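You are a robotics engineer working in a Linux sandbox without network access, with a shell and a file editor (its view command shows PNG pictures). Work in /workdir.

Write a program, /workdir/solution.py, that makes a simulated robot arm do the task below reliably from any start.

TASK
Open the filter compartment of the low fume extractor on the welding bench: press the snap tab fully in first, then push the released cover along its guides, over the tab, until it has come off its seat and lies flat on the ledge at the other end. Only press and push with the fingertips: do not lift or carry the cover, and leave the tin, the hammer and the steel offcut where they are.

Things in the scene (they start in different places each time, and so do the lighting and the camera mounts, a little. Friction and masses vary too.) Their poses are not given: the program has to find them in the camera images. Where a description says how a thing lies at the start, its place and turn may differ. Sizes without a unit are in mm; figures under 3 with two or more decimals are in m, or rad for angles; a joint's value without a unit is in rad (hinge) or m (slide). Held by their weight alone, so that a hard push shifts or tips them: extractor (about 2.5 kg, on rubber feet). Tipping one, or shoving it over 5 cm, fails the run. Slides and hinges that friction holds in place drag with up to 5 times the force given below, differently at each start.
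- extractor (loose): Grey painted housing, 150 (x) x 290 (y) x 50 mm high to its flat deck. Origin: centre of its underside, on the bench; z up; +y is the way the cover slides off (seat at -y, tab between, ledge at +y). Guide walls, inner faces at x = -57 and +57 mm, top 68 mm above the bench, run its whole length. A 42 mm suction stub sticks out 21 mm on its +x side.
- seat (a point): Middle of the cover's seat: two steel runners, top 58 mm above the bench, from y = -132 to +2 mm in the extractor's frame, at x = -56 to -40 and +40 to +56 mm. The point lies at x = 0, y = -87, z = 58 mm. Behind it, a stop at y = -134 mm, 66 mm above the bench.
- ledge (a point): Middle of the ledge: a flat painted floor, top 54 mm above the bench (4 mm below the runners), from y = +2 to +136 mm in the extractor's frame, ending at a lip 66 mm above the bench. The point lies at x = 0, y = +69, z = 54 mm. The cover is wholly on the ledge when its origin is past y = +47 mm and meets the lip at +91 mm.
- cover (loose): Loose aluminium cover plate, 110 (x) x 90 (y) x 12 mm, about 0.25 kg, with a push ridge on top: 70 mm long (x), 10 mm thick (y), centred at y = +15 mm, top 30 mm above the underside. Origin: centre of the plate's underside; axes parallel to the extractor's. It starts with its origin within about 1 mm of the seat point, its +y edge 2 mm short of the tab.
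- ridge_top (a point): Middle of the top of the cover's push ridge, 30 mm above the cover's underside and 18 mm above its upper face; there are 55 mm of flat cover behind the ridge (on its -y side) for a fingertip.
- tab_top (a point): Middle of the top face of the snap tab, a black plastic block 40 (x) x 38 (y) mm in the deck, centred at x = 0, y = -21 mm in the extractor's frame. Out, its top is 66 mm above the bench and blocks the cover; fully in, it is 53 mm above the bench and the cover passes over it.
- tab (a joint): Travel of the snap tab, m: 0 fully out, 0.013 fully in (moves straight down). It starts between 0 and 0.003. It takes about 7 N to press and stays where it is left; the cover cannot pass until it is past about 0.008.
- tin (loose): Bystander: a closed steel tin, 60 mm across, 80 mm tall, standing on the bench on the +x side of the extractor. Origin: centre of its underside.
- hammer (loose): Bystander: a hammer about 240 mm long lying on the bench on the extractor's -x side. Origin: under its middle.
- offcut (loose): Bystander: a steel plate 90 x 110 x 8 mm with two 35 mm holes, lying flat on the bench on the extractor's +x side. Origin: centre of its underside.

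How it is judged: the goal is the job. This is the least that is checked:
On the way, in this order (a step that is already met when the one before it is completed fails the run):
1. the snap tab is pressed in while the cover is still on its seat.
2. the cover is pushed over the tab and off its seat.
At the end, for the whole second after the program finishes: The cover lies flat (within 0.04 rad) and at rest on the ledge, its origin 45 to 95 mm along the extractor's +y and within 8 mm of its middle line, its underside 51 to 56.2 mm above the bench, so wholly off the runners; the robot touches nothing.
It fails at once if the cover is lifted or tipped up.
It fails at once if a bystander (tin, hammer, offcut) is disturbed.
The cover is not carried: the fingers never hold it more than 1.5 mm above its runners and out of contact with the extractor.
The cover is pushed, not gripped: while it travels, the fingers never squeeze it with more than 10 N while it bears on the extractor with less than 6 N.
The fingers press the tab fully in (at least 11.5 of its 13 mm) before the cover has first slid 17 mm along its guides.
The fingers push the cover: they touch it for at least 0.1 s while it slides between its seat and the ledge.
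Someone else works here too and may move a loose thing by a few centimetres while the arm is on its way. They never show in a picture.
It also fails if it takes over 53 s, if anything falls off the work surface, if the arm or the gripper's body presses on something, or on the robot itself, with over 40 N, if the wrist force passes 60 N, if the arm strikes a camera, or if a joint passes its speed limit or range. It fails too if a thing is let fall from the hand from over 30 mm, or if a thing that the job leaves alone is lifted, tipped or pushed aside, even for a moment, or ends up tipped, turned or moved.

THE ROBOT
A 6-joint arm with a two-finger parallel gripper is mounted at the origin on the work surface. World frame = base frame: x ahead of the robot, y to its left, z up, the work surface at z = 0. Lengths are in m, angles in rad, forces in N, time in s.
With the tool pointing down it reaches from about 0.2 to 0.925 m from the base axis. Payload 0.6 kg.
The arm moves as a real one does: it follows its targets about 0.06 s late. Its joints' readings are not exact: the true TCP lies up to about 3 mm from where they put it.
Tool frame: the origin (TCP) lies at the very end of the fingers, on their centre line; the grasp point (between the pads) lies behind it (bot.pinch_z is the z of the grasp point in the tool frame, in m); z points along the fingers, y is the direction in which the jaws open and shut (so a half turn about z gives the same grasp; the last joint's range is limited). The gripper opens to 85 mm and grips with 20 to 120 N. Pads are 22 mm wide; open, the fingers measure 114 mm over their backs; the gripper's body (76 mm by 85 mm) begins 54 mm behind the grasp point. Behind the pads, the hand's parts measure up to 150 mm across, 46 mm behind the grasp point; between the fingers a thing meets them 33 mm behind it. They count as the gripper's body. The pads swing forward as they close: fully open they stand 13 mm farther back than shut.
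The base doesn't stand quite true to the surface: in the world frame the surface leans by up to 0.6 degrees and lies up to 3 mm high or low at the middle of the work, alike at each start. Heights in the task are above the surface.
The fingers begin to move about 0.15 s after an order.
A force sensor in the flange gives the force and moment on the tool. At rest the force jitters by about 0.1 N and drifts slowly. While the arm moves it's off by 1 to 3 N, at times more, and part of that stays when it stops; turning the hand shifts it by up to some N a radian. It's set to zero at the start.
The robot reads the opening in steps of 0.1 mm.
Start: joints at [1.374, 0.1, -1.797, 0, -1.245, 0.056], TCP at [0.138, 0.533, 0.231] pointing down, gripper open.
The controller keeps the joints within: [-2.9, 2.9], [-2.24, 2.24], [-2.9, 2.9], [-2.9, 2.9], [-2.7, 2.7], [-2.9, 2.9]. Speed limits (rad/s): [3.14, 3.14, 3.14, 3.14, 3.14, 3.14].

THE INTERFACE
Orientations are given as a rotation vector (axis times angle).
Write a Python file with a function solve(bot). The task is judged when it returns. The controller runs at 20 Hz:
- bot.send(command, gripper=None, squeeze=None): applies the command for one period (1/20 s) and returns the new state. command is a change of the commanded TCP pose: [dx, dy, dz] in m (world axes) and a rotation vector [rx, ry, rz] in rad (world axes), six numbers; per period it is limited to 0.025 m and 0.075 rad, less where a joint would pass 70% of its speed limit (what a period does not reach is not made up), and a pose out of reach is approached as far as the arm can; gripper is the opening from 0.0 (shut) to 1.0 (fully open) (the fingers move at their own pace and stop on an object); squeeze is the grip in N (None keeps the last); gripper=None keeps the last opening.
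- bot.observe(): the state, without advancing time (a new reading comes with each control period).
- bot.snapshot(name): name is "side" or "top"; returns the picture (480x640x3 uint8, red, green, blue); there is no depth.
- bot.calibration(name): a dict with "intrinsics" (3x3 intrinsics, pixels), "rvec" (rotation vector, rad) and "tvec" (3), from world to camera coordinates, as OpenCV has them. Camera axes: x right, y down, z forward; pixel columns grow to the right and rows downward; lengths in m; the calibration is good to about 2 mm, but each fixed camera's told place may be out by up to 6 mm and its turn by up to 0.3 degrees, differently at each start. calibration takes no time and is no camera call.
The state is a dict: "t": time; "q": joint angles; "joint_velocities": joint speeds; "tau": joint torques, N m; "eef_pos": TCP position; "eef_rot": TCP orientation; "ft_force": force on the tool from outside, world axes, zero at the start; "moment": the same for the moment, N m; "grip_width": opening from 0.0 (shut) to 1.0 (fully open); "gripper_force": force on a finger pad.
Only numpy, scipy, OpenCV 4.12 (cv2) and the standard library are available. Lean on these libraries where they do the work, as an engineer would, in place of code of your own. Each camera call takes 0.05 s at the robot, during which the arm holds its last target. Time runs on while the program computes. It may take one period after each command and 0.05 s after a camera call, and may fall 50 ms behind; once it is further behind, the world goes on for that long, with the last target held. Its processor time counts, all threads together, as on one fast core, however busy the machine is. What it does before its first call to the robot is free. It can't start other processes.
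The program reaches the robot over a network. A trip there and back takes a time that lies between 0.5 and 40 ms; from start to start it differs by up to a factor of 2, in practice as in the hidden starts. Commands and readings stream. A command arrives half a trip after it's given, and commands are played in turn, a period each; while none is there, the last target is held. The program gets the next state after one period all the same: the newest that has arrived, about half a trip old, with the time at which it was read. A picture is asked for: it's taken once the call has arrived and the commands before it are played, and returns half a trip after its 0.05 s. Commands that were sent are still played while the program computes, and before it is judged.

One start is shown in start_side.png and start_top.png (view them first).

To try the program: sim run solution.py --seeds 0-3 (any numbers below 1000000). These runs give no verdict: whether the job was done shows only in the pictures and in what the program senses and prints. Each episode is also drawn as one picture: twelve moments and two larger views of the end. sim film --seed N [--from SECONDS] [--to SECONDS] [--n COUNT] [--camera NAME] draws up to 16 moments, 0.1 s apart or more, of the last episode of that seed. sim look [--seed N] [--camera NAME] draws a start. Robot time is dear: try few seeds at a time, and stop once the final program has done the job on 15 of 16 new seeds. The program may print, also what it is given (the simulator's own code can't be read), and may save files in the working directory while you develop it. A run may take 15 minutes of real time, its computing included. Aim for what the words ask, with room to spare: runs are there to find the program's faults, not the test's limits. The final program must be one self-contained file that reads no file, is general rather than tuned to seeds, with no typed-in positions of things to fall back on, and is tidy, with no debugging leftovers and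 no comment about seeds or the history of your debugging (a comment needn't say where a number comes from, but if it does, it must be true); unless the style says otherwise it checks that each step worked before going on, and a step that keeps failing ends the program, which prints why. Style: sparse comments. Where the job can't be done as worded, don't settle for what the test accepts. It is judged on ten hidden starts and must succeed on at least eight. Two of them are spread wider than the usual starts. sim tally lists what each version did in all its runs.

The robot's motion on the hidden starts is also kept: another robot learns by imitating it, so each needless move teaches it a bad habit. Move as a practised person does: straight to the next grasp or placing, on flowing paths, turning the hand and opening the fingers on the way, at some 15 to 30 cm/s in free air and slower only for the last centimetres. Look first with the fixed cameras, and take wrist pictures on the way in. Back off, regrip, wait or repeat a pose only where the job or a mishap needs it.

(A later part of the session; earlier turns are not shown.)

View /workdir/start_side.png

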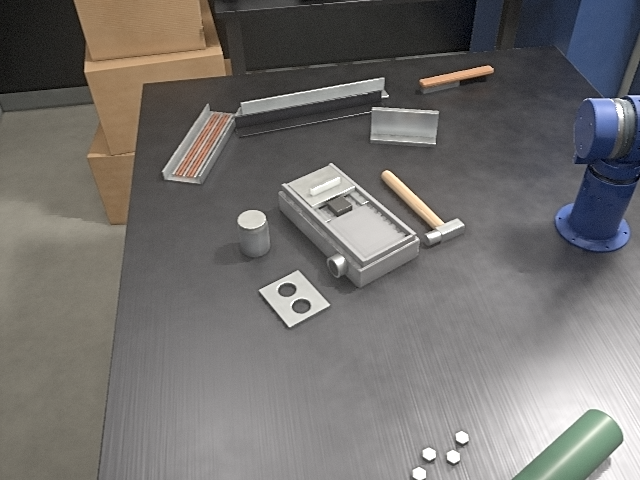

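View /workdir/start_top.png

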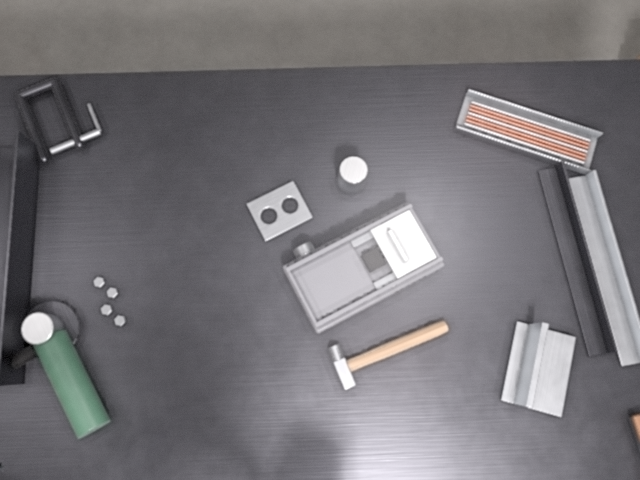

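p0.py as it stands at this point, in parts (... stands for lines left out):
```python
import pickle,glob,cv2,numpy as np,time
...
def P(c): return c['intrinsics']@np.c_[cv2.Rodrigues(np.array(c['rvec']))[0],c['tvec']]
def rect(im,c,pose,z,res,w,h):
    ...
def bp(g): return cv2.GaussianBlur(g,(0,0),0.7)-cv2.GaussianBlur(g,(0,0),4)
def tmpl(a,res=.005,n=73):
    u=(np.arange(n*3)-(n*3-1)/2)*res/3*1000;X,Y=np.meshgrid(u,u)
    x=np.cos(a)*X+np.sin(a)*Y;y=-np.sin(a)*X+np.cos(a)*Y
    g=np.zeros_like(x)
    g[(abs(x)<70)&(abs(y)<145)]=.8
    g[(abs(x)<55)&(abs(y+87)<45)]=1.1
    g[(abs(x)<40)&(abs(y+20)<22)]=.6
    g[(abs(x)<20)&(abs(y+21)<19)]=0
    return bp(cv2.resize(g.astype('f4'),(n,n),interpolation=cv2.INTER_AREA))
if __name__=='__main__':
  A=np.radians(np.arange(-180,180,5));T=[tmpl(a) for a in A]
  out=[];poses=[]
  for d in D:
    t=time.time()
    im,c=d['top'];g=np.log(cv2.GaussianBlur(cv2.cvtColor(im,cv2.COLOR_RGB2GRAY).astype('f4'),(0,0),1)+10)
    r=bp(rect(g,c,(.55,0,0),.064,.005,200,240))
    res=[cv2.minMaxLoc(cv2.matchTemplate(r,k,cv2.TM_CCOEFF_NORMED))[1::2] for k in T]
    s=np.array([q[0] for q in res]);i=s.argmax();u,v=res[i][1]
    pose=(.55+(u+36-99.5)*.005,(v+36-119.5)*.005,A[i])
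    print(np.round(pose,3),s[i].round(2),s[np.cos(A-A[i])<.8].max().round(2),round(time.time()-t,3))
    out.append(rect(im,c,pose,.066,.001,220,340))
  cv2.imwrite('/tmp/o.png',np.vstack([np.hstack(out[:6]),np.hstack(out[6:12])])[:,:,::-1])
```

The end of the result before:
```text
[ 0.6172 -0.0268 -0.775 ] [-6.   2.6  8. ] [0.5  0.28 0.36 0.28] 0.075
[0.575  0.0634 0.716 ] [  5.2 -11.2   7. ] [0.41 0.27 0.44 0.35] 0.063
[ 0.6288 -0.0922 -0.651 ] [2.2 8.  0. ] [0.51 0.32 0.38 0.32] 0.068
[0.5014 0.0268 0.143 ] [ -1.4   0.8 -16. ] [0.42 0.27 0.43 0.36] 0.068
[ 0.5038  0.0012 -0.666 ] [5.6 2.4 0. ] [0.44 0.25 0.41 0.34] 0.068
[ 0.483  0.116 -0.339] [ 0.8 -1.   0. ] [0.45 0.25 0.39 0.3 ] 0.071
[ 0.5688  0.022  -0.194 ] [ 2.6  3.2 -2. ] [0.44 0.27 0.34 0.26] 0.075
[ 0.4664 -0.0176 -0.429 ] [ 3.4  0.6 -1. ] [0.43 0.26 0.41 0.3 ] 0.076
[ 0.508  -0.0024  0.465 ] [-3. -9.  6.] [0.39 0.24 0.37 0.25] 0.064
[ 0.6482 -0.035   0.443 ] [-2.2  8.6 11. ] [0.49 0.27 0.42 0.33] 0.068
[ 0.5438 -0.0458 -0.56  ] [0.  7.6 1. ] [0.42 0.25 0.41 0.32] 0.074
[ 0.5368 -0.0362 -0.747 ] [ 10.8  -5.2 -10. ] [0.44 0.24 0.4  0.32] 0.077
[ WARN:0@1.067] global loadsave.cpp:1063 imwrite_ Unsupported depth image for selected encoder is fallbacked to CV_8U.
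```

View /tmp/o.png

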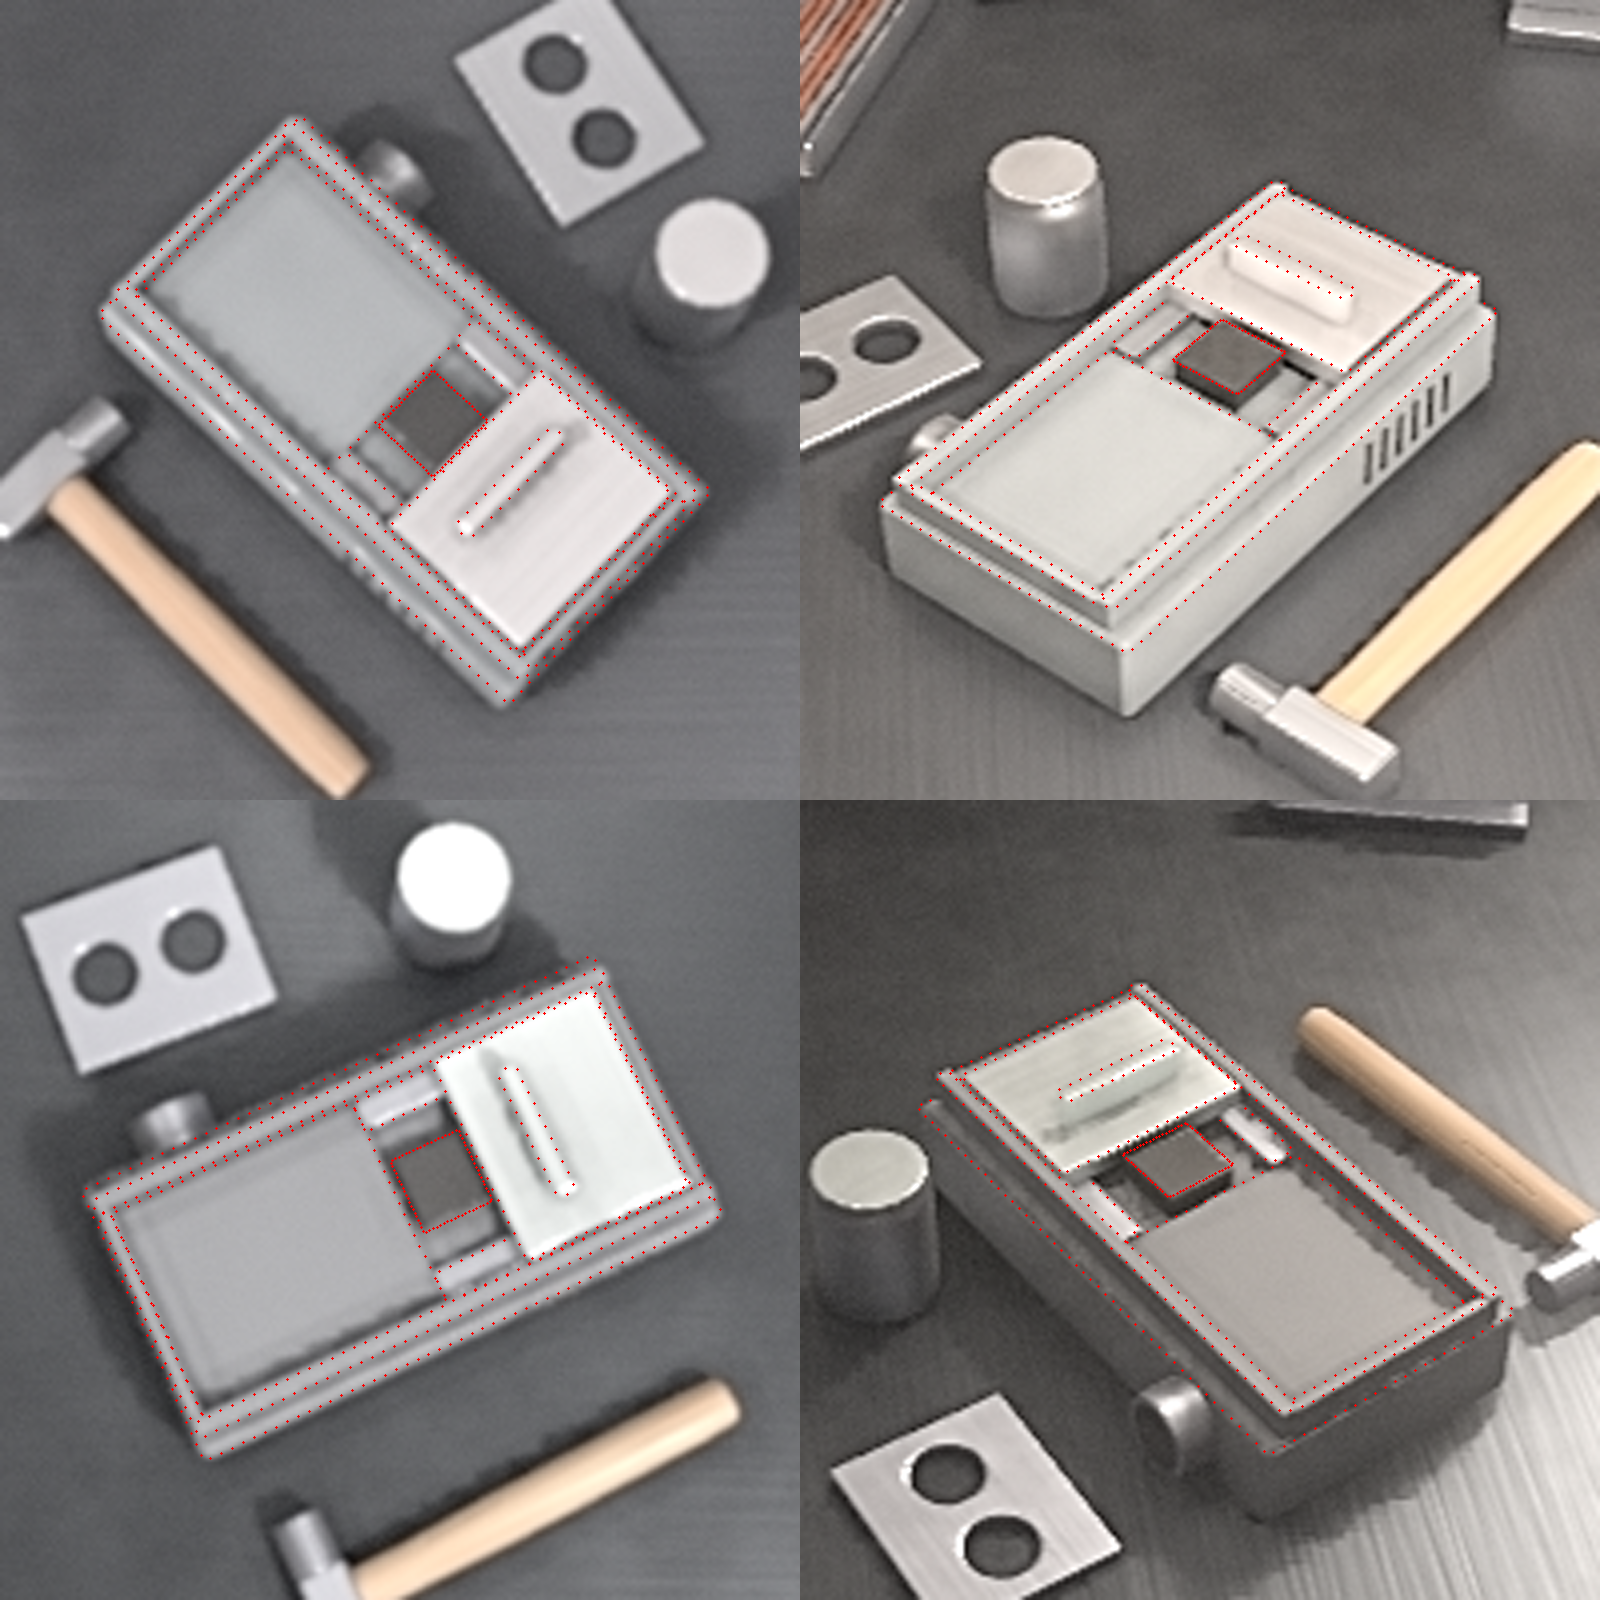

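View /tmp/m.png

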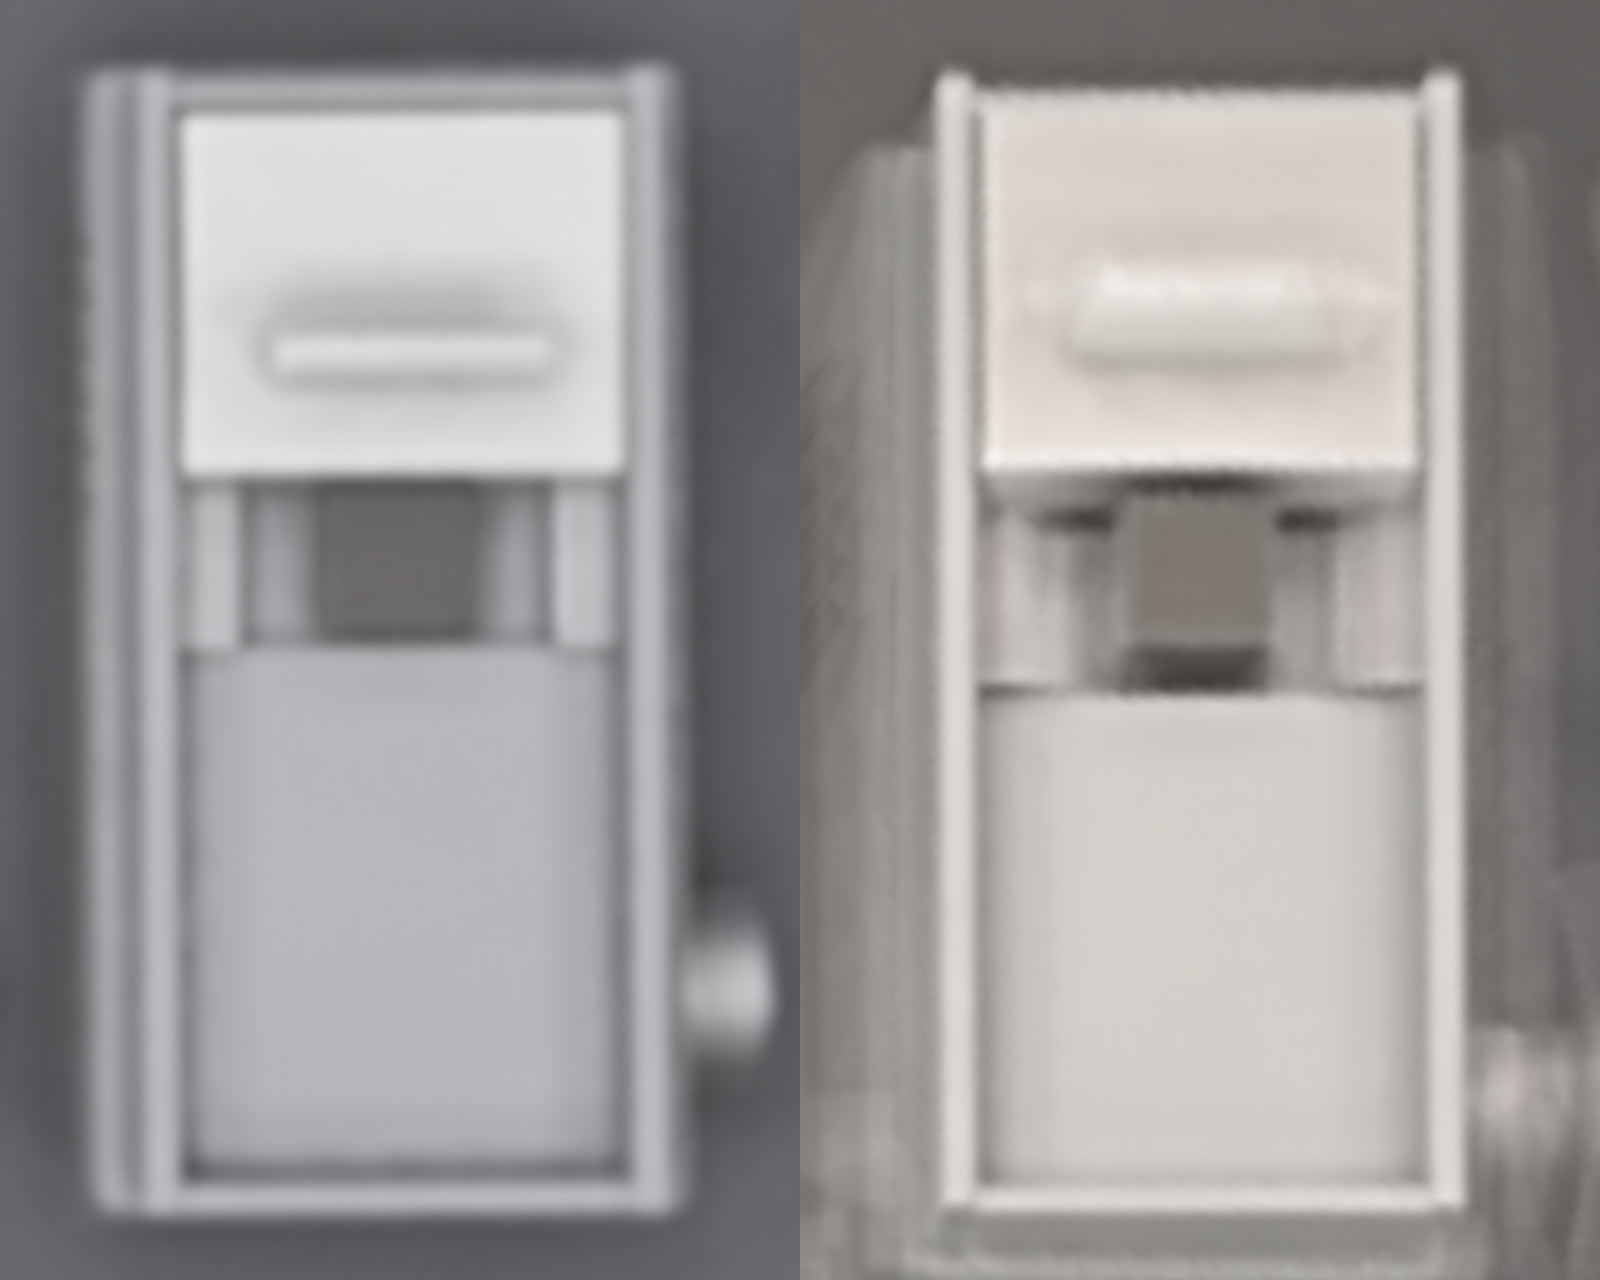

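```bash
cd /workdir; mkdir -p logs; python - <<'E'
src=open('vision.py').read()
p0=open('p0.py').read()
body='''
import pickle,time
from scipy.spatial.transform import Rotation as R
'''+p0[p0.index('def P(c)'):p0.index("if __name__")]+'''
A=np.radians(np.arange(-180,180,5));T=[tmpl(a) for a in A]
def solve(bot):
    log=[];pics=[]
    def snap(n):
        im,c=bot.snapshot(n),bot.calibration(n);pics.append((n,im,c,bot.observe()));return im,c
    im,c=snap('top');sd=snap('side')
    g=np.log(cv2.GaussianBlur(cv2.cvtColor(im,cv2.COLOR_RGB2GRAY).astype('f4'),(0,0),1)+10)
    r=bp(rect(g,c,(.55,0,0),.064,.005,200,240))
    res=[cv2.minMaxLoc(cv2.matchTemplate(r,k,cv2.TM_CCOEFF_NORMED))[1::2] for k in T]
    s=np.array([q[0] for q in res]);i=s.argmax();u,v=res[i][1]
    pose=(.55+(u+36-99.5)*.005,(v+36-119.5)*.005,A[i])
    a=fit(View(im,c),pose)[0];b=fit(View(*sd),a)[0];pose=a+(b-a)*[.5,.3,.5];print(a,b)
    st=bot.observe();cmd=np.array(st['eef_pos'])
    def send(p,dy=0):
        nonlocal cmd
        s=bot.send([*(p-cmd),0,0,dy],gripper=0.,squeeze=40);cmd=np.array(p);log.append((cmd.copy(),s));return s
    def go(p,T,dy=0,every=0):
        p0=cmd.copy();n=int(T*20);u=np.linspace(0,1,n+1);u=u*u*(3-2*u)
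        for k in range(n):
            s=send(p0+(p-p0)*u[k+1],dy*(u[k+1]-u[k]))
            if every and k%every==every-1: snap('side')
        return s
    W=lambda y,z:to_world(pose,[0,y,z])
    go(W(-.02,.11),3.2,pose[2]+np.pi/2-1.318,8)
    for _ in range(4):s=send(cmd)
    snap('top');b2=fit(View(*snap('side')),b);print('hover',b2,s['eef_pos']-cmd)
    if np.abs(b2[0]-b)[:2].max()<.003:
        go(W(-.02,.075),.6)
        for _ in range(4):s=send(cmd)
        f0=s['ft_force'][2]
        while s['ft_force'][2]-f0<40 and cmd[2]>.04: s=send(cmd-[0,0,.0004])
        z=s['eef_pos'][2]
        snap('side')
        go(W(-.02,z+.05),.7);go(W(-.102,z+.05),.7);snap('side');snap('top');go(W(-.102,z+.022),.5)
        p=W(.068,z+.022);p0=cmd.copy()
        for u in np.linspace(0,1,41)[1:]:
            s=send(p0+(p-p0)*u*u*(3-2*u))
            if np.linalg.norm(s['ft_force'])>15: print('blocked');break
        snap('side')
        go(W(.06,.13),.7);snap('side');snap('top')
    pickle.dump((log,pics,pose),open(f'/workdir/logs/e{time.time_ns()}.pkl','wb'))
'''
open('exp.py','w').write(src+body)
E
sim run exp.py --seeds 0; python - <<'E'
import pickle,glob,numpy as np,cv2
log,pics,pose=pickle.load(open(sorted(glob.glob('logs/e*'))[-1],'rb'))
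np.set_printoptions(precision=2,suppress=True,linewidth=200)
for i,(c,s) in enumerate(log):
    if i>60 or i%6==0: print(i,round(s['t'],3),c*1000,(s['eef_pos']-c)*1000,s['ft_force'],round(s['grip_width'],3),round(s['gripper_force'],1),round(s['q'][5],2))
ims=[p[1][:,:,::-1] for p in pics[-9:]]
cv2.imwrite('/tmp/o.png',np.vstack([np.hstack(ims[i:i+3]) for i in (0,3,6)]))
E
```

View /tmp/o.png

```text
seed 0: ran (15.32 s, 0.07 s of it while the program computed)
  peaks (forces smoothed over 0.04 s; joint_speed as a share of its limit): {'wrist_N': 44.96, 'joint_speed': 0.25}
  printed:
    [ 0.6171     -0.0267     -0.77539816] [ 0.6111     -0.0245     -0.76839816]
    hover (array([ 0.6111    , -0.0245    , -0.76839816]), np.float32(0.32869813)) [ 3.53084812e-05 -3.38843068e-04 -2.68567455e-04]
seed 0 drawn, picture: /workdir/pics/film_13_0.png
1 run
0 0.275 [137.85 532.09 231.22] [-0.33  0.42  0.09] [ 0.03 -0.01  0.08] 1.0 0.0 0.06
6 0.575 [152.9  513.45 227.27] [-6.11  7.58  1.77] [-1.12  1.73 -1.75] 0.734 0.0 0.05
12 0.95 [187.02 471.2  218.33] [-10.25  12.59   2.58] [-0.69 -0.56 -0.72] 0.054 0.0 0.01
18 1.333 [235.62 411.01 205.58] [-13.54  18.5    4.31] [-1.02  1.43 -0.14] 0.0 0.0 -0.07
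24 1.717 [294.14 338.56 190.24] [-9.09 10.37  2.2 ] [ 0.53  0.53 -0.75] 0.0 0.0 -0.19
30 2.017 [357.99 259.49 173.5 ] [-16.97  21.8    5.16] [ 1.75 -0.25  0.09] 0.0 0.0 -0.33
36 2.4 [422.6  179.48 156.55] [-17.44  22.05   4.95] [ 2.71 -0.6  -1.29] 0.0 0.0 -0.49
42 2.783 [483.41 104.19 140.61] [-16.85  20.84   4.72] [ 4.15 -0.27 -1.91] 0.0 0.0 -0.63
48 3.158 [535.82  39.28 126.87] [-6.92  9.58  1.64] [ 4.02 -2.07 -1.13] 0.0 0.0 -0.73
54 3.458 [575.28  -9.57 116.52] [-9.07 12.62  2.85] [ 4.19 -0.97  0.48] 0.0 0.0 -0.78
60 3.842 [597.2  -36.71 110.77] [-3.33  5.16  1.48] [ 4.78 -2.17  0.04] 0.0 0.0 -0.81
61 3.892 [598.82 -38.73 110.35] [-2.28  3.63  0.98] [ 5.2  -2.06 -0.73] 0.0 0.0 -0.81
62 3.942 [599.81 -39.96 110.09] [-1.43  2.17  0.47] [ 4.06 -1.63 -1.02] 0.0 0.0 -0.81
63 3.992 [600.15 -40.37 110.  ] [-0.58  0.77  0.02] [ 4.4  -1.42  0.3 ] 0.0 0.0 -0.81
64 4.117 [600.15 -40.37 110.  ] [ 0.05 -0.34 -0.27] [ 4.62 -1.44 -0.24] 0.0 0.0 -0.81
65 4.167 [600.15 -40.37 110.  ] [ 0.04 -0.34 -0.27] [ 4.24 -1.31 -0.2 ] 0.0 0.0 -0.81
66 4.217 [600.15 -40.37 110.  ] [ 0.03 -0.35 -0.27] [ 4.8  -1.13  0.02] 0.0 0.0 -0.81
67 4.267 [600.15 -40.37 110.  ] [ 0.04 -0.34 -0.27] [ 4.59 -1.25 -0.22] 0.0 0.0 -0.81
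68 4.475 [600.15 -40.37 109.31] [ 0.06 -0.35  0.54] [ 4.75 -1.02 -0.38] 0.0 0.0 -0.81
69 4.525 [600.15 -40.37 107.41] [ 0.06 -0.31  2.42] [ 4.5  -1.17 -0.07] 0.0 0.0 -0.81
70 4.575 [600.15 -40.37 104.53] [ 0.38 -0.26  4.89] [ 4.55 -1.47 -0.11] 0.0 0.0 -0.81
71 4.625 [600.15 -40.37 100.93] [ 0.82 -0.21  6.75] [ 4.53 -2.4   0.44] 0.0 0.0 -0.81
72 4.675 [600.15 -40.37  96.83] [ 0.9  -0.15  7.68] [ 4.53 -2.14  0.13] 0.0 0.0 -0.81
73 4.725 [600.15 -40.37  92.5 ] [ 0.67 -0.1   7.81] [ 4.72 -2.06  0.11] 0.0 0.0 -0.81
74 4.775 [600.15 -40.37  88.17] [ 0.36 -0.08  7.39] [ 4.24 -3.14  0.22] 0.0 0.0 -0.81
75 4.825 [600.15 -40.37  84.07] [ 0.08 -0.05  6.61] [ 4.93 -2.18 -0.71] 0.0 0.0 -0.81
76 4.875 [600.15 -40.37  80.47] [-0.15 -0.04  5.55] [ 4.58 -2.55 -0.49] 0.0 0.0 -0.81
77 4.925 [600.15 -40.37  77.59] [-0.3  -0.03  4.24] [ 5.03 -1.68 -0.23] 0.0 0.0 -0.81
78 4.975 [600.15 -40.37  75.69] [-0.4  -0.03  2.66] [ 4.41 -2.69 -0.87] 0.0 0.0 -0.81
79 5.025 [600.15 -40.37  75.  ] [-0.47 -0.03  0.79] [ 4.59 -2.27 -0.48] 0.0 0.0 -0.81
80 5.075 [600.15 -40.37  75.  ] [-0.52 -0.03 -0.62] [ 4.99 -2.84 -0.45] 0.0 0.0 -0.81
81 5.125 [600.15 -40.37  75.  ] [-0.46 -0.   -0.87] [ 4.22 -2.45 -0.09] 0.0 0.0 -0.81
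82 5.175 [600.15 -40.37  75.  ] [-0.49  0.   -0.89] [ 4.16 -2.74  0.1 ] 0.0 0.0 -0.81
83 5.225 [600.15 -40.37  75.  ] [-0.46  0.   -0.86] [ 4.66 -2.53  0.27] 0.0 0.0 -0.81
84 5.275 [600.15 -40.37  74.6 ] [-0.45  0.   -0.46] [ 4.62 -2.67  0.4 ] 0.0 0.0 -0.81
85 5.325 [600.15 -40.37  74.2 ] [-0.39 -0.   -0.05] [ 4.63 -2.48 -0.09] 0.0 0.0 -0.81
86 5.375 [600.15 -40.37  73.8 ] [-0.16  0.    0.34] [ 4.48 -2.1   0.36] 0.0 0.0 -0.81
87 5.425 [600.15 -40.37  73.4 ] [ 0.09 -0.    0.74] [ 4.5  -2.62  0.2 ] 0.0 0.0 -0.81
88 5.475 [600.15 -40.37  73.  ] [ 0.31 -0.01  1.14] [ 4.43 -2.53  0.32] 0.0 0.0 -0.81
89 5.525 [600.15 -40.37  72.6 ] [ 0.49 -0.01  1.42] [ 4.62 -2.93  0.23] 0.0 0.0 -0.81
90 5.575 [600.15 -40.37  72.2 ] [ 0.61 -0.01  1.52] [ 4.72 -2.4  -0.1 ] 0.0 0.0 -0.81
91 5.625 [600.15 -40.37  71.8 ] [ 0.57 -0.02  1.45] [ 4.34 -2.07 -0.  ] 0.0 0.0 -0.81
92 5.675 [600.15 -40.37  71.4 ] [ 0.45 -0.01  1.28] [ 5.08 -2.5   0.22] 0.0 0.0 -0.81
93 5.725 [600.15 -40.37  71.  ] [ 0.33 -0.01  1.1 ] [ 5.31 -2.89  0.32] 0.0 0.0 -0.81
94 5.775 [600.15 -40.37  70.6 ] [ 0.24 -0.01  0.96] [ 4.77 -2.4   0.24] 0.0 0.0 -0.81
95 5.825 [600.15 -40.37  70.2 ] [ 0.16 -0.    0.84] [ 4.68 -2.18 -0.23] 0.0 0.0 -0.81
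96 5.875 [600.15 -40.37  69.8 ] [ 0.13 -0.    0.77] [ 5.07 -2.23  0.02] 0.0 0.0 -0.81
97 5.925 [600.15 -40.37  69.4 ] [ 0.1  -0.01  0.71] [ 5.21 -2.31  0.13] 0.0 0.0 -0.81
98 5.975 [600.15 -40.37  69.  ] [ 0.08 -0.01  0.67] [ 4.96 -2.43  0.28] 0.0 0.0 -0.81
99 6.025 [600.15 -40.37  68.6 ] [ 0.07 -0.01  0.65] [ 4.83 -1.79  0.02] 0.0 0.0 -0.81
100 6.075 [600.15 -40.37  68.2 ] [ 0.05 -0.    0.62] [ 4.74 -1.74 -0.12] 0.0 0.0 -0.81
101 6.125 [600.15 -40.37  67.8 ] [ 0.05 -0.    0.62] [ 4.78 -1.77 -0.51] 0.0 0.0 -0.81
102 6.175 [600.15 -40.37  67.4 ] [ 0.05 -0.    0.61] [ 4.84 -1.86 -0.07] 0.0 0.0 -0.81
103 6.225 [600.15 -40.37  67.  ] [ 0.04 -0.01  0.61] [ 4.84 -2.55 -0.54] 0.0 0.0 -0.81
104 6.275 [600.15 -40.37  66.6 ] [ 0.04 -0.    0.6 ] [ 4.89 -2.05 -0.35] 0.0 0.0 -0.81
105 6.325 [600.15 -40.37  66.2 ] [ 0.03 -0.    0.6 ] [ 4.78 -2.17 -0.01] 0.0 0.0 -0.81
106 6.375 [600.15 -40.37  65.8 ] [0.04 0.02 0.6 ] [ 5.5  -1.79 -0.42] 0.0 0.0 -0.81
107 6.425 [600.15 -40.37  65.4 ] [0.08 0.03 0.93] [ 3.6  -2.25  4.84] 0.0 2.5 -0.81
108 6.475 [600.15 -40.37  65.  ] [0.09 0.03 1.31] [ 2.92 -1.72  6.89] 0.0 3.3 -0.81
109 6.525 [600.15 -40.37  64.6 ] [0.11 0.03 1.69] [ 2.13 -2.08  8.58] 0.0 4.4 -0.81
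110 6.575 [600.15 -40.37  64.2 ] [0.13 0.02 2.07] [ 1.31 -1.99 10.73] 0.0 5.4 -0.81
111 6.625 [600.15 -40.37  63.8 ] [0.14 0.02 2.42] [ 0.48 -1.93 11.9 ] 0.0 5.9 -0.81
112 6.675 [600.15 -40.37  63.4 ] [0.16 0.02 2.67] [ 0.09 -1.71 12.04] 0.0 5.9 -0.81
113 6.725 [600.15 -40.37  63.  ] [0.16 0.02 2.81] [ 0.15 -1.74 11.86] 0.0 5.9 -0.81
114 6.775 [600.15 -40.37  62.6 ] [0.17 0.03 2.88] [-0.72 -1.85 11.72] 0.0 5.9 -0.81
115 6.825 [600.15 -40.37  62.2 ] [0.18 0.02 2.89] [-0.58 -1.59 11.71] 0.0 5.9 -0.81
116 6.875 [600.15 -40.37  61.8 ] [0.17 0.03 2.88] [-0.95 -1.45 11.69] 0.0 5.9 -0.81
117 6.925 [600.15 -40.37  61.4 ] [0.17 0.02 2.87] [-1.04 -0.99 11.95] 0.0 5.9 -0.81
118 6.975 [600.15 -40.37  61.  ] [0.16 0.03 2.87] [-1.01 -1.28 12.05] 0.0 5.9 -0.81
119 7.025 [600.15 -40.37  60.6 ] [0.17 0.04 2.87] [-0.84 -1.72 11.34] 0.0 5.9 -0.81
120 7.075 [600.15 -40.37  60.2 ] [0.16 0.03 2.86] [-0.98 -1.41 11.85] 0.0 5.9 -0.81
121 7.125 [600.15 -40.37  59.8 ] [0.16 0.04 2.86] [-1.25 -1.62 12.18] 0.0 5.9 -0.81
122 7.175 [600.15 -40.37  59.4 ] [0.16 0.05 2.86] [-1.11 -1.22 11.92] 0.0 5.9 -0.81
123 7.225 [600.15 -40.37  59.  ] [0.16 0.05 2.85] [-0.7  -1.32 11.81] 0.0 5.9 -0.81
124 7.275 [600.15 -40.37  58.6 ] [0.15 0.06 2.84] [-0.31 -1.47 11.34] 0.0 5.9 -0.81
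125 7.325 [600.15 -40.37  58.2 ] [0.15 0.05 2.85] [-0.25 -1.83 11.62] 0.0 5.9 -0.81
126 7.375 [600.15 -40.37  57.8 ] [0.15 0.05 2.84] [-0.12 -1.85 11.64] 0.0 5.9 -0.81
127 7.425 [600.15 -40.37  57.4 ] [0.15 0.06 2.84] [-0.75 -1.9  11.27] 0.0 5.9 -0.81
128 7.475 [600.15 -40.37  57.  ] [0.15 0.07 2.84] [-0.12 -2.04 11.32] 0.0 5.9 -0.81
129 7.525 [600.15 -40.37  56.6 ] [0.15 0.07 2.83] [ 0.01 -1.72 11.66] 0.0 5.9 -0.81
130 7.575 [600.15 -40.37  56.2 ] [0.15 0.07 2.83] [-0.04 -1.43 11.56] 0.0 5.9 -0.81
131 7.625 [600.15 -40.37  55.8 ] [0.14 0.08 2.83] [-0.15 -1.38 11.06] 0.0 5.9 -0.81
132 7.675 [600.15 -40.37  55.4 ] [0.14 0.08 2.83] [-0.29 -1.33 11.63] 0.0 5.9 -0.81
133 7.725 [600.15 -40.37  55.  ] [0.14 0.08 2.82] [-0.37 -1.34 11.27] 0.0 5.9 -0.81
134 7.775 [600.15 -40.37  54.6 ] [0.14 0.08 2.82] [-0.03 -0.99 11.51] 0.0 5.9 -0.81
135 7.825 [600.15 -40.37  54.2 ] [0.14 0.09 2.82] [-0.18 -1.36 11.45] 0.0 5.9 -0.81
136 7.875 [600.15 -40.37  53.8 ] [0.14 0.1  2.81] [ 0.04 -1.14 11.73] 0.0 5.9 -0.81
137 7.925 [600.15 -40.37  53.4 ] [0.13 0.1  2.82] [-0.07 -1.26 11.84] 0.0 5.9 -0.81
138 7.975 [600.15 -40.37  53.  ] [0.14 0.1  2.81] [-0.59 -1.83 11.67] 0.0 5.9 -0.81
139 8.025 [600.15 -40.37  52.6 ] [0.13 0.11 2.81] [-0.35 -1.68 11.8 ] 0.0 5.9 -0.81
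140 8.075 [600.15 -40.37  52.2 ] [0.12 0.11 2.8 ] [ 0.05 -1.02 11.82] 0.0 5.9 -0.81
141 8.125 [600.15 -40.37  51.8 ] [0.13 0.11 2.8 ] [-0.45 -1.26 12.02] 0.0 5.9 -0.81
142 8.175 [600.15 -40.37  51.4 ] [0.13 0.12 2.8 ] [-0.4  -1.25 11.98] 0.0 5.9 -0.81
143 8.225 [600.15 -40.37  51.  ] [0.13 0.12 2.8 ] [-0.7  -1.64 12.43] 0.0 5.9 -0.81
144 8.275 [600.15 -40.37  50.6 ] [0.12 0.12 2.79] [-0.59 -1.59 12.07] 0.0 5.9 -0.81
145 8.325 [600.15 -40.37  50.2 ] [0.16 0.11 3.08] [-2.29 -2.   17.85] 0.0 8.6 -0.81
146 8.375 [600.15 -40.37  49.8 ] [0.16 0.11 3.47] [-2.53 -1.63 18.22] 0.0 9.0 -0.81
147 8.425 [600.15 -40.37  49.4 ] [0.19 0.12 3.85] [-3.46 -1.61 20.74] 0.0 10.1 -0.81
148 8.475 [600.15 -40.37  49.  ] [0.21 0.11 4.22] [-4.26 -1.55 23.12] 0.0 11.1 -0.81
149 8.525 [600.15 -40.37  48.6 ] [0.23 0.11 4.59] [-5.25 -1.39 24.92] 0.0 12.1 -0.81
150 8.575 [600.15 -40.37  48.2 ] [0.25 0.11 4.96] [-5.84 -1.45 26.86] 0.0 13.1 -0.81
151 8.625 [600.15 -40.37  47.8 ] [0.27 0.11 5.33] [-6.57 -1.51 28.66] 0.0 14.1 -0.81
152 8.675 [600.15 -40.37  47.4 ] [0.29 0.11 5.71] [-7.61 -1.35 30.44] 0.0 15.0 -0.81
153 8.725 [600.15 -40.37  47.  ] [0.32 0.1  6.08] [-8.22 -1.16 32.54] 0.0 16.0 -0.81
154 8.775 [600.15 -40.37  46.6 ] [0.34 0.11 6.45] [-8.76 -1.2  34.29] 0.0 16.9 -0.81
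155 8.825 [600.15 -40.37  46.2 ] [0.36 0.11 6.83] [-10.19  -1.03  36.25] 0.0 17.9 -0.81
156 8.875 [600.15 -40.37  45.8 ] [0.38 0.1  7.2 ] [-11.02  -1.17  37.94] 0.0 18.8 -0.81
157 8.925 [600.15 -40.37  45.4 ] [0.4  0.1  7.58] [-11.91  -0.99  40.39] 0.0 19.8 -0.81
158 9.058 [600.15 -40.37  46.24] [0.44 0.09 6.71] [-13.14  -0.62  41.94] 0.0 20.7 -0.81
159 9.108 [600.15 -40.37  48.59] [0.43 0.09 4.37] [-13.03  -0.95  40.4 ] 0.0 19.9 -0.81
160 9.158 [600.15 -40.37  52.2 ] [0.3 0.1 0.9] [-7.66 -1.14 24.36] 0.0 11.9 -0.81
161 9.208 [600.15 -40.37  56.81] [ 0.14  0.11 -3.46] [-0.25 -2.6   4.99] 0.0 2.3 -0.81
162 9.258 [600.15 -40.37  62.19] [ 0.32  0.15 -7.64] [ 5.29 -2.29  0.12] 0.0 0.0 -0.81
163 9.308 [600.15 -40.37  68.06] [ -0.81   0.18 -10.42] [ 4.56 -2.96 -1.42] 0.0 0.0 -0.81
164 9.358 [600.15 -40.37  74.19] [ -1.71   0.19 -11.54] [ 5.21 -1.23 -1.33] 0.0 0.0 -0.81
165 9.408 [600.15 -40.37  80.31] [ -1.46   0.19 -11.39] [ 3.69 -2.48  0.21] 0.0 0.0 -0.81
166 9.458 [600.15 -40.37  86.19] [ -0.82   0.18 -10.42] [ 4.86 -2.95  0.08] 0.0 0.0 -0.81
167 9.508 [600.15 -40.37  91.56] [-0.32  0.18 -9.03] [ 4.51 -2.19 -0.88] 0.0 0.0 -0.81
168 9.558 [600.15 -40.37  96.18] [ 0.02  0.18 -7.4 ] [ 4.8  -2.3  -0.45] 0.0 0.0 -0.81
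169 9.608 [600.15 -40.37  99.79] [ 0.26  0.17 -5.56] [ 5.64 -2.95  0.69] 0.0 0.0 -0.81
170 9.658 [600.15 -40.37 102.14] [ 0.39  0.17 -3.51] [ 4.92 -3.44  0.28] 0.0 0.0 -0.81
171 9.708 [600.15 -40.37 102.98] [ 0.48  0.16 -1.17] [ 4.44 -2.55 -0.67] 0.0 0.0 -0.81
172 9.758 [599.32 -41.23 102.98] [1.37 1.02 0.54] [ 5.02 -2.62 -0.06] 0.0 0.0 -0.81
173 9.808 [596.98 -43.63 102.98] [3.56 3.3  0.95] [ 5.26 -2.45 -0.06] 0.0 0.0 -0.81
174 9.858 [593.4  -47.31 102.98] [5.85 5.81 0.73] [ 4.74 -1.6  -0.08] 0.0 0.0 -0.82
175 9.908 [588.81 -52.02 102.98] [7.46 7.79 0.2 ] [ 5.18 -1.19 -0.06] 0.0 0.0 -0.82
176 9.958 [583.48 -57.5  102.98] [ 8.37  9.11 -0.26] [ 4.4  -2.25 -0.91] 0.0 0.0 -0.83
177 10.008 [577.64 -63.5  102.98] [ 8.79  9.85 -0.5 ] [ 4.06 -0.8  -1.68] 0.0 0.0 -0.84
178 10.058 [571.55 -69.75 102.98] [ 8.95 10.09 -0.52] [ 5.92 -0.5  -0.05] 0.0 0.0 -0.85
179 10.108 [565.47 -76.   102.98] [ 8.85  9.9  -0.39] [ 4.9  -2.06 -0.12] 0.0 0.0 -0.86
180 10.158 [559.63 -82.   102.98] [ 8.46  9.31 -0.22] [ 4.38 -1.13 -1.13] 0.0 0.0 -0.87
181 10.208 [554.29 -87.48 102.98] [ 7.73  8.36 -0.05] [ 3.72 -1.7  -0.67] 0.0 0.0 -0.88
182 10.258 [549.71 -92.19 102.98] [6.65 7.08 0.08] [ 3.47 -2.35 -0.84] 0.0 0.0 -0.89
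183 10.308 [546.12 -95.88 102.98] [5.23 5.45 0.17] [ 4.46 -3.06  0.05] 0.0 0.0 -0.9
184 10.358 [543.79 -98.28 102.98] [3.43 3.49 0.22] [ 4.49 -3.44  0.07] 0.0 0.0 -0.91
185 10.408 [542.96 -99.13 102.98] [1.28 1.18 0.25] [ 3.94 -1.93 -0.08] 0.0 0.0 -0.92
186 10.625 [542.96 -99.13 102.19] [-0.35 -0.68  1.05] [ 4.95 -1.65 -0.06] 0.0 0.0 -0.92
187 10.675 [542.96 -99.13 100.06] [-0.17 -0.5   2.91] [ 4.88 -1.85  0.27] 0.0 0.0 -0.92
188 10.725 [542.96 -99.13  96.93] [ 0.43 -0.39  5.13] [ 4.78 -2.21  0.81] 0.0 0.0 -0.92
189 10.775 [542.96 -99.13  93.12] [ 1.11 -0.32  6.79] [ 4.05 -2.43  1.02] 0.0 0.0 -0.92
190 10.825 [542.96 -99.13  88.98] [ 1.25 -0.22  7.41] [ 4.52 -3.14  0.55] 0.0 0.0 -0.92
191 10.875 [542.96 -99.13  84.83] [ 0.93 -0.11  7.14] [ 4.18 -2.42 -0.06] 0.0 0.0 -0.92
192 10.925 [542.96 -99.13  81.02] [ 0.49 -0.    6.22] [ 4.61 -2.92 -0.93] 0.0 0.0 -0.92
193 10.975 [542.96 -99.13  77.89] [0.1  0.07 4.85] [ 5.11 -2.76 -0.23] 0.0 0.0 -0.92
194 11.025 [542.96 -99.13  75.76] [-0.2   0.11  3.1 ] [ 4.86 -2.77  0.01] 0.0 0.0 -0.92
195 11.075 [542.96 -99.13  74.98] [-0.4   0.14  0.95] [ 4.15 -2.11 -1.26] 0.0 0.0 -0.92
196 11.125 [543.17 -98.91  74.98] [-0.76 -0.07 -0.72] [ 4.18 -2.7  -0.72] 0.0 0.0 -0.92
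197 11.175 [543.82 -98.25  74.98] [-1.35 -0.65 -1.08] [ 4.04 -2.66 -0.56] 0.0 0.0 -0.92
198 11.225 [544.86 -97.18  74.98] [-2.14 -1.33 -0.96] [ 4.13 -2.55 -0.41] 0.0 0.0 -0.92
199 11.275 [546.28 -95.72  74.98] [-2.62 -2.01 -0.63] [ 3.1  -2.66 -0.45] 0.0 0.0 -0.92
200 11.325 [548.05 -93.9   74.98] [-2.96 -2.62 -0.26] [ 3.39 -2.97 -0.78] 0.0 0.0 -0.92
201 11.375 [550.16 -91.73  74.98] [-3.28 -3.17 -0.01] [ 4.15 -3.03 -0.16] 0.0 0.0 -0.91
202 11.425 [552.58 -89.25  74.98] [-3.6  -3.65  0.12] [ 4.78 -3.33 -1.48] 0.0 0.0 -0.91
203 11.475 [555.29 -86.46  74.98] [-4.02 -4.13  0.14] [ 5.04 -3.43 -2.18] 0.0 0.0 -0.91
204 11.525 [558.26 -83.41  74.98] [-4.44 -4.53  0.12] [ 3.75 -2.62 -0.02] 0.0 0.3 -0.9
205 11.575 [561.48 -80.1   74.98] [-4.72 -4.9   0.13] [ 4.4  -2.86  0.42] 0.0 0.3 -0.9
206 11.625 [564.92 -76.56  74.98] [-4.97 -5.22  0.13] [ 3.45 -3.2   0.9 ] 0.0 0.3 -0.89
207 11.675 [568.57 -72.82  74.98] [-5.23 -5.5   0.12] [ 3.99 -3.99  0.47] 0.0 0.3 -0.88
208 11.725 [572.39 -68.89  74.98] [-5.51 -5.73  0.07] [ 4.55 -3.42  0.97] 0.0 0.3 -0.88
209 11.775 [576.36 -64.81  74.98] [-5.73 -5.94  0.05] [ 4.31 -3.05  0.55] 0.0 0.3 -0.87
210 11.825 [580.47 -60.59  74.98] [-5.94 -6.12  0.02] [ 3.5  -3.19  0.57] 0.0 0.3 -0.86
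211 11.875 [584.69 -56.25  74.98] [-6.11 -6.27 -0.  ] [ 3.97 -3.55  0.14] 0.0 0.3 -0.85
212 11.925 [589.   -51.82  74.98] [-6.24 -6.4  -0.01] [ 4.74 -3.36  0.77] 0.0 0.3 -0.85
213 11.975 [593.38 -47.33  74.98] [-6.35 -6.49 -0.02] [ 4.19 -3.78 -0.15] 0.0 0.3 -0.84
214 12.025 [597.8  -42.79  74.98] [-6.42 -6.55 -0.03] [ 4.1  -3.79 -0.42] 0.0 0.3 -0.83
215 12.075 [602.24 -38.22  74.98] [-6.47 -6.59 -0.03] [ 4.57 -2.25  0.25] 0.0 0.3 -0.82
216 12.125 [606.69 -33.66  74.98] [-6.47 -6.59 -0.04] [ 4.89 -3.34 -0.1 ] 0.0 0.2 -0.81
217 12.175 [611.11 -29.12  74.98] [-6.45 -6.56 -0.05] [ 4.1  -2.87 -0.83] 0.0 0.2 -0.81
218 12.225 [615.48 -24.62  74.98] [-6.4  -6.51 -0.07] [ 4.24 -2.43  0.21] 0.0 0.2 -0.8
219 12.275 [619.79 -20.19  74.98] [-6.36 -6.4  -0.16] [ 3.64 -1.42 -0.49] 0.0 0.1 -0.79
220 12.325 [624.01 -15.86  74.98] [-6.3  -6.28 -0.2 ] [ 4.4  -1.29 -0.29] 0.0 0.2 -0.78
221 12.375 [628.12 -11.63  74.98] [-6.17 -6.13 -0.24] [ 3.86 -2.6  -0.8 ] 0.0 0.2 -0.78
222 12.425 [632.1   -7.55  74.98] [-5.96 -5.94 -0.23] [ 4.35 -2.04 -1.01] 0.0 0.2 -0.77
223 12.475 [635.92  -3.63  74.98] [-5.72 -5.72 -0.21] [ 4.27 -2.24  0.38] 0.0 0.1 -0.76
224 12.525 [639.56   0.12  74.98] [-5.43 -5.46 -0.16] [ 3.92 -1.71 -0.75] 0.0 0.2 -0.76
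225 12.575 [643.     3.65  74.98] [-5.13 -5.17 -0.14] [ 4.53 -1.54 -0.35] 0.0 0.1 -0.75
226 12.625 [646.22   6.96  74.98] [-4.79 -4.84 -0.12] [ 3.91 -2.4  -0.92] 0.0 0.1 -0.75
227 12.675 [649.2   10.02  74.98] [-4.43 -4.49 -0.1 ] [ 3.95 -2.82 -0.86] 0.0 0.2 -0.74
228 12.725 [651.91  12.8   74.98] [-4.02 -4.1  -0.08] [ 4.76 -2.17  0.01] 0.0 0.3 -0.74
229 12.775 [654.33  15.29  74.98] [-3.6  -3.69 -0.06] [ 4.77 -1.88 -1.1 ] 0.0 0.2 -0.73
230 12.825 [656.43  17.45  74.98] [-3.14 -3.23 -0.04] [ 4.68 -2.81 -0.35] 0.0 0.2 -0.73
231 12.875 [658.21  19.28  74.98] [-2.65 -2.74 -0.03] [ 3.94 -2.74 -0.19] 0.0 0.2 -0.73
232 12.925 [659.63  20.74  74.98] [-2.13 -2.21 -0.02] [ 4.61 -3.26 -0.53] 0.0 0.2 -0.72
233 12.975 [660.67  21.8   74.98] [-1.58 -1.66 -0.02] [ 5.12 -3.15  0.04] 0.0 0.2 -0.72
234 13.025 [661.31  22.46  74.98] [-0.99 -1.06 -0.  ] [ 4.58 -3.33 -0.27] 0.0 0.2 -0.72
235 13.075 [661.53  22.69  74.98] [-0.37 -0.43 -0.01] [ 5.19 -2.29 -0.09] 0.0 0.2 -0.72
236 13.208 [661.45  22.6   75.78] [ 0.19  0.15 -0.81] [ 4.61 -2.48 -0.07] 0.0 0.1 -0.72
237 13.258 [661.22  22.37  78.02] [ 0.3   0.39 -3.02] [ 4.81 -2.37 -0.45] 0.0 0.0 -0.72
238 13.308 [660.87  22.01  81.47] [ 0.12  0.7  -5.76] [ 4.62 -2.57 -0.91] 0.0 0.0 -0.72
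239 13.358 [660.42  21.55  85.88] [-0.17  1.07 -7.93] [ 4.79 -2.2  -0.89] 0.0 0.0 -0.72
240 13.408 [659.9   21.02  91.02] [-0.15  1.33 -9.18] [ 4.4  -1.48 -0.98] 0.0 0.0 -0.72
241 13.458 [659.33  20.43  96.63] [ 0.13  1.48 -9.61] [ 4.26 -1.66 -0.14] 0.0 0.0 -0.72
242 13.508 [658.74  19.82 102.49] [ 0.49  1.52 -9.5 ] [ 4.55 -1.34 -0.61] 0.0 0.0 -0.72
243 13.558 [658.15  19.21 108.34] [ 0.78  1.47 -9.01] [ 4.41 -2.5  -0.9 ] 0.0 0.0 -0.72
244 13.608 [657.58  18.63 113.96] [ 0.97  1.36 -8.27] [ 4.63 -1.94 -0.85] 0.0 0.0 -0.72
245 13.658 [657.06  18.09 119.09] [ 1.04  1.2  -7.3 ] [ 4.55 -2.3  -0.41] 0.0 0.0 -0.72
246 13.708 [656.61  17.63 123.5 ] [ 1.02  0.99 -6.09] [ 4.57 -2.4  -0.65] 0.0 0.0 -0.72
247 13.758 [656.26  17.27 126.95] [ 0.95  0.77 -4.59] [ 4.82 -2.14 -0.56] 0.0 0.0 -0.72
248 13.808 [656.03  17.04 129.2 ] [ 0.81  0.52 -2.82] [ 3.87 -2.46  0.42] 0.0 0.0 -0.72
249 13.858 [655.95  16.96 130.  ] [ 0.64  0.24 -0.72] [ 4.02 -2.02  0.46] 0.0 0.0 -0.73
```

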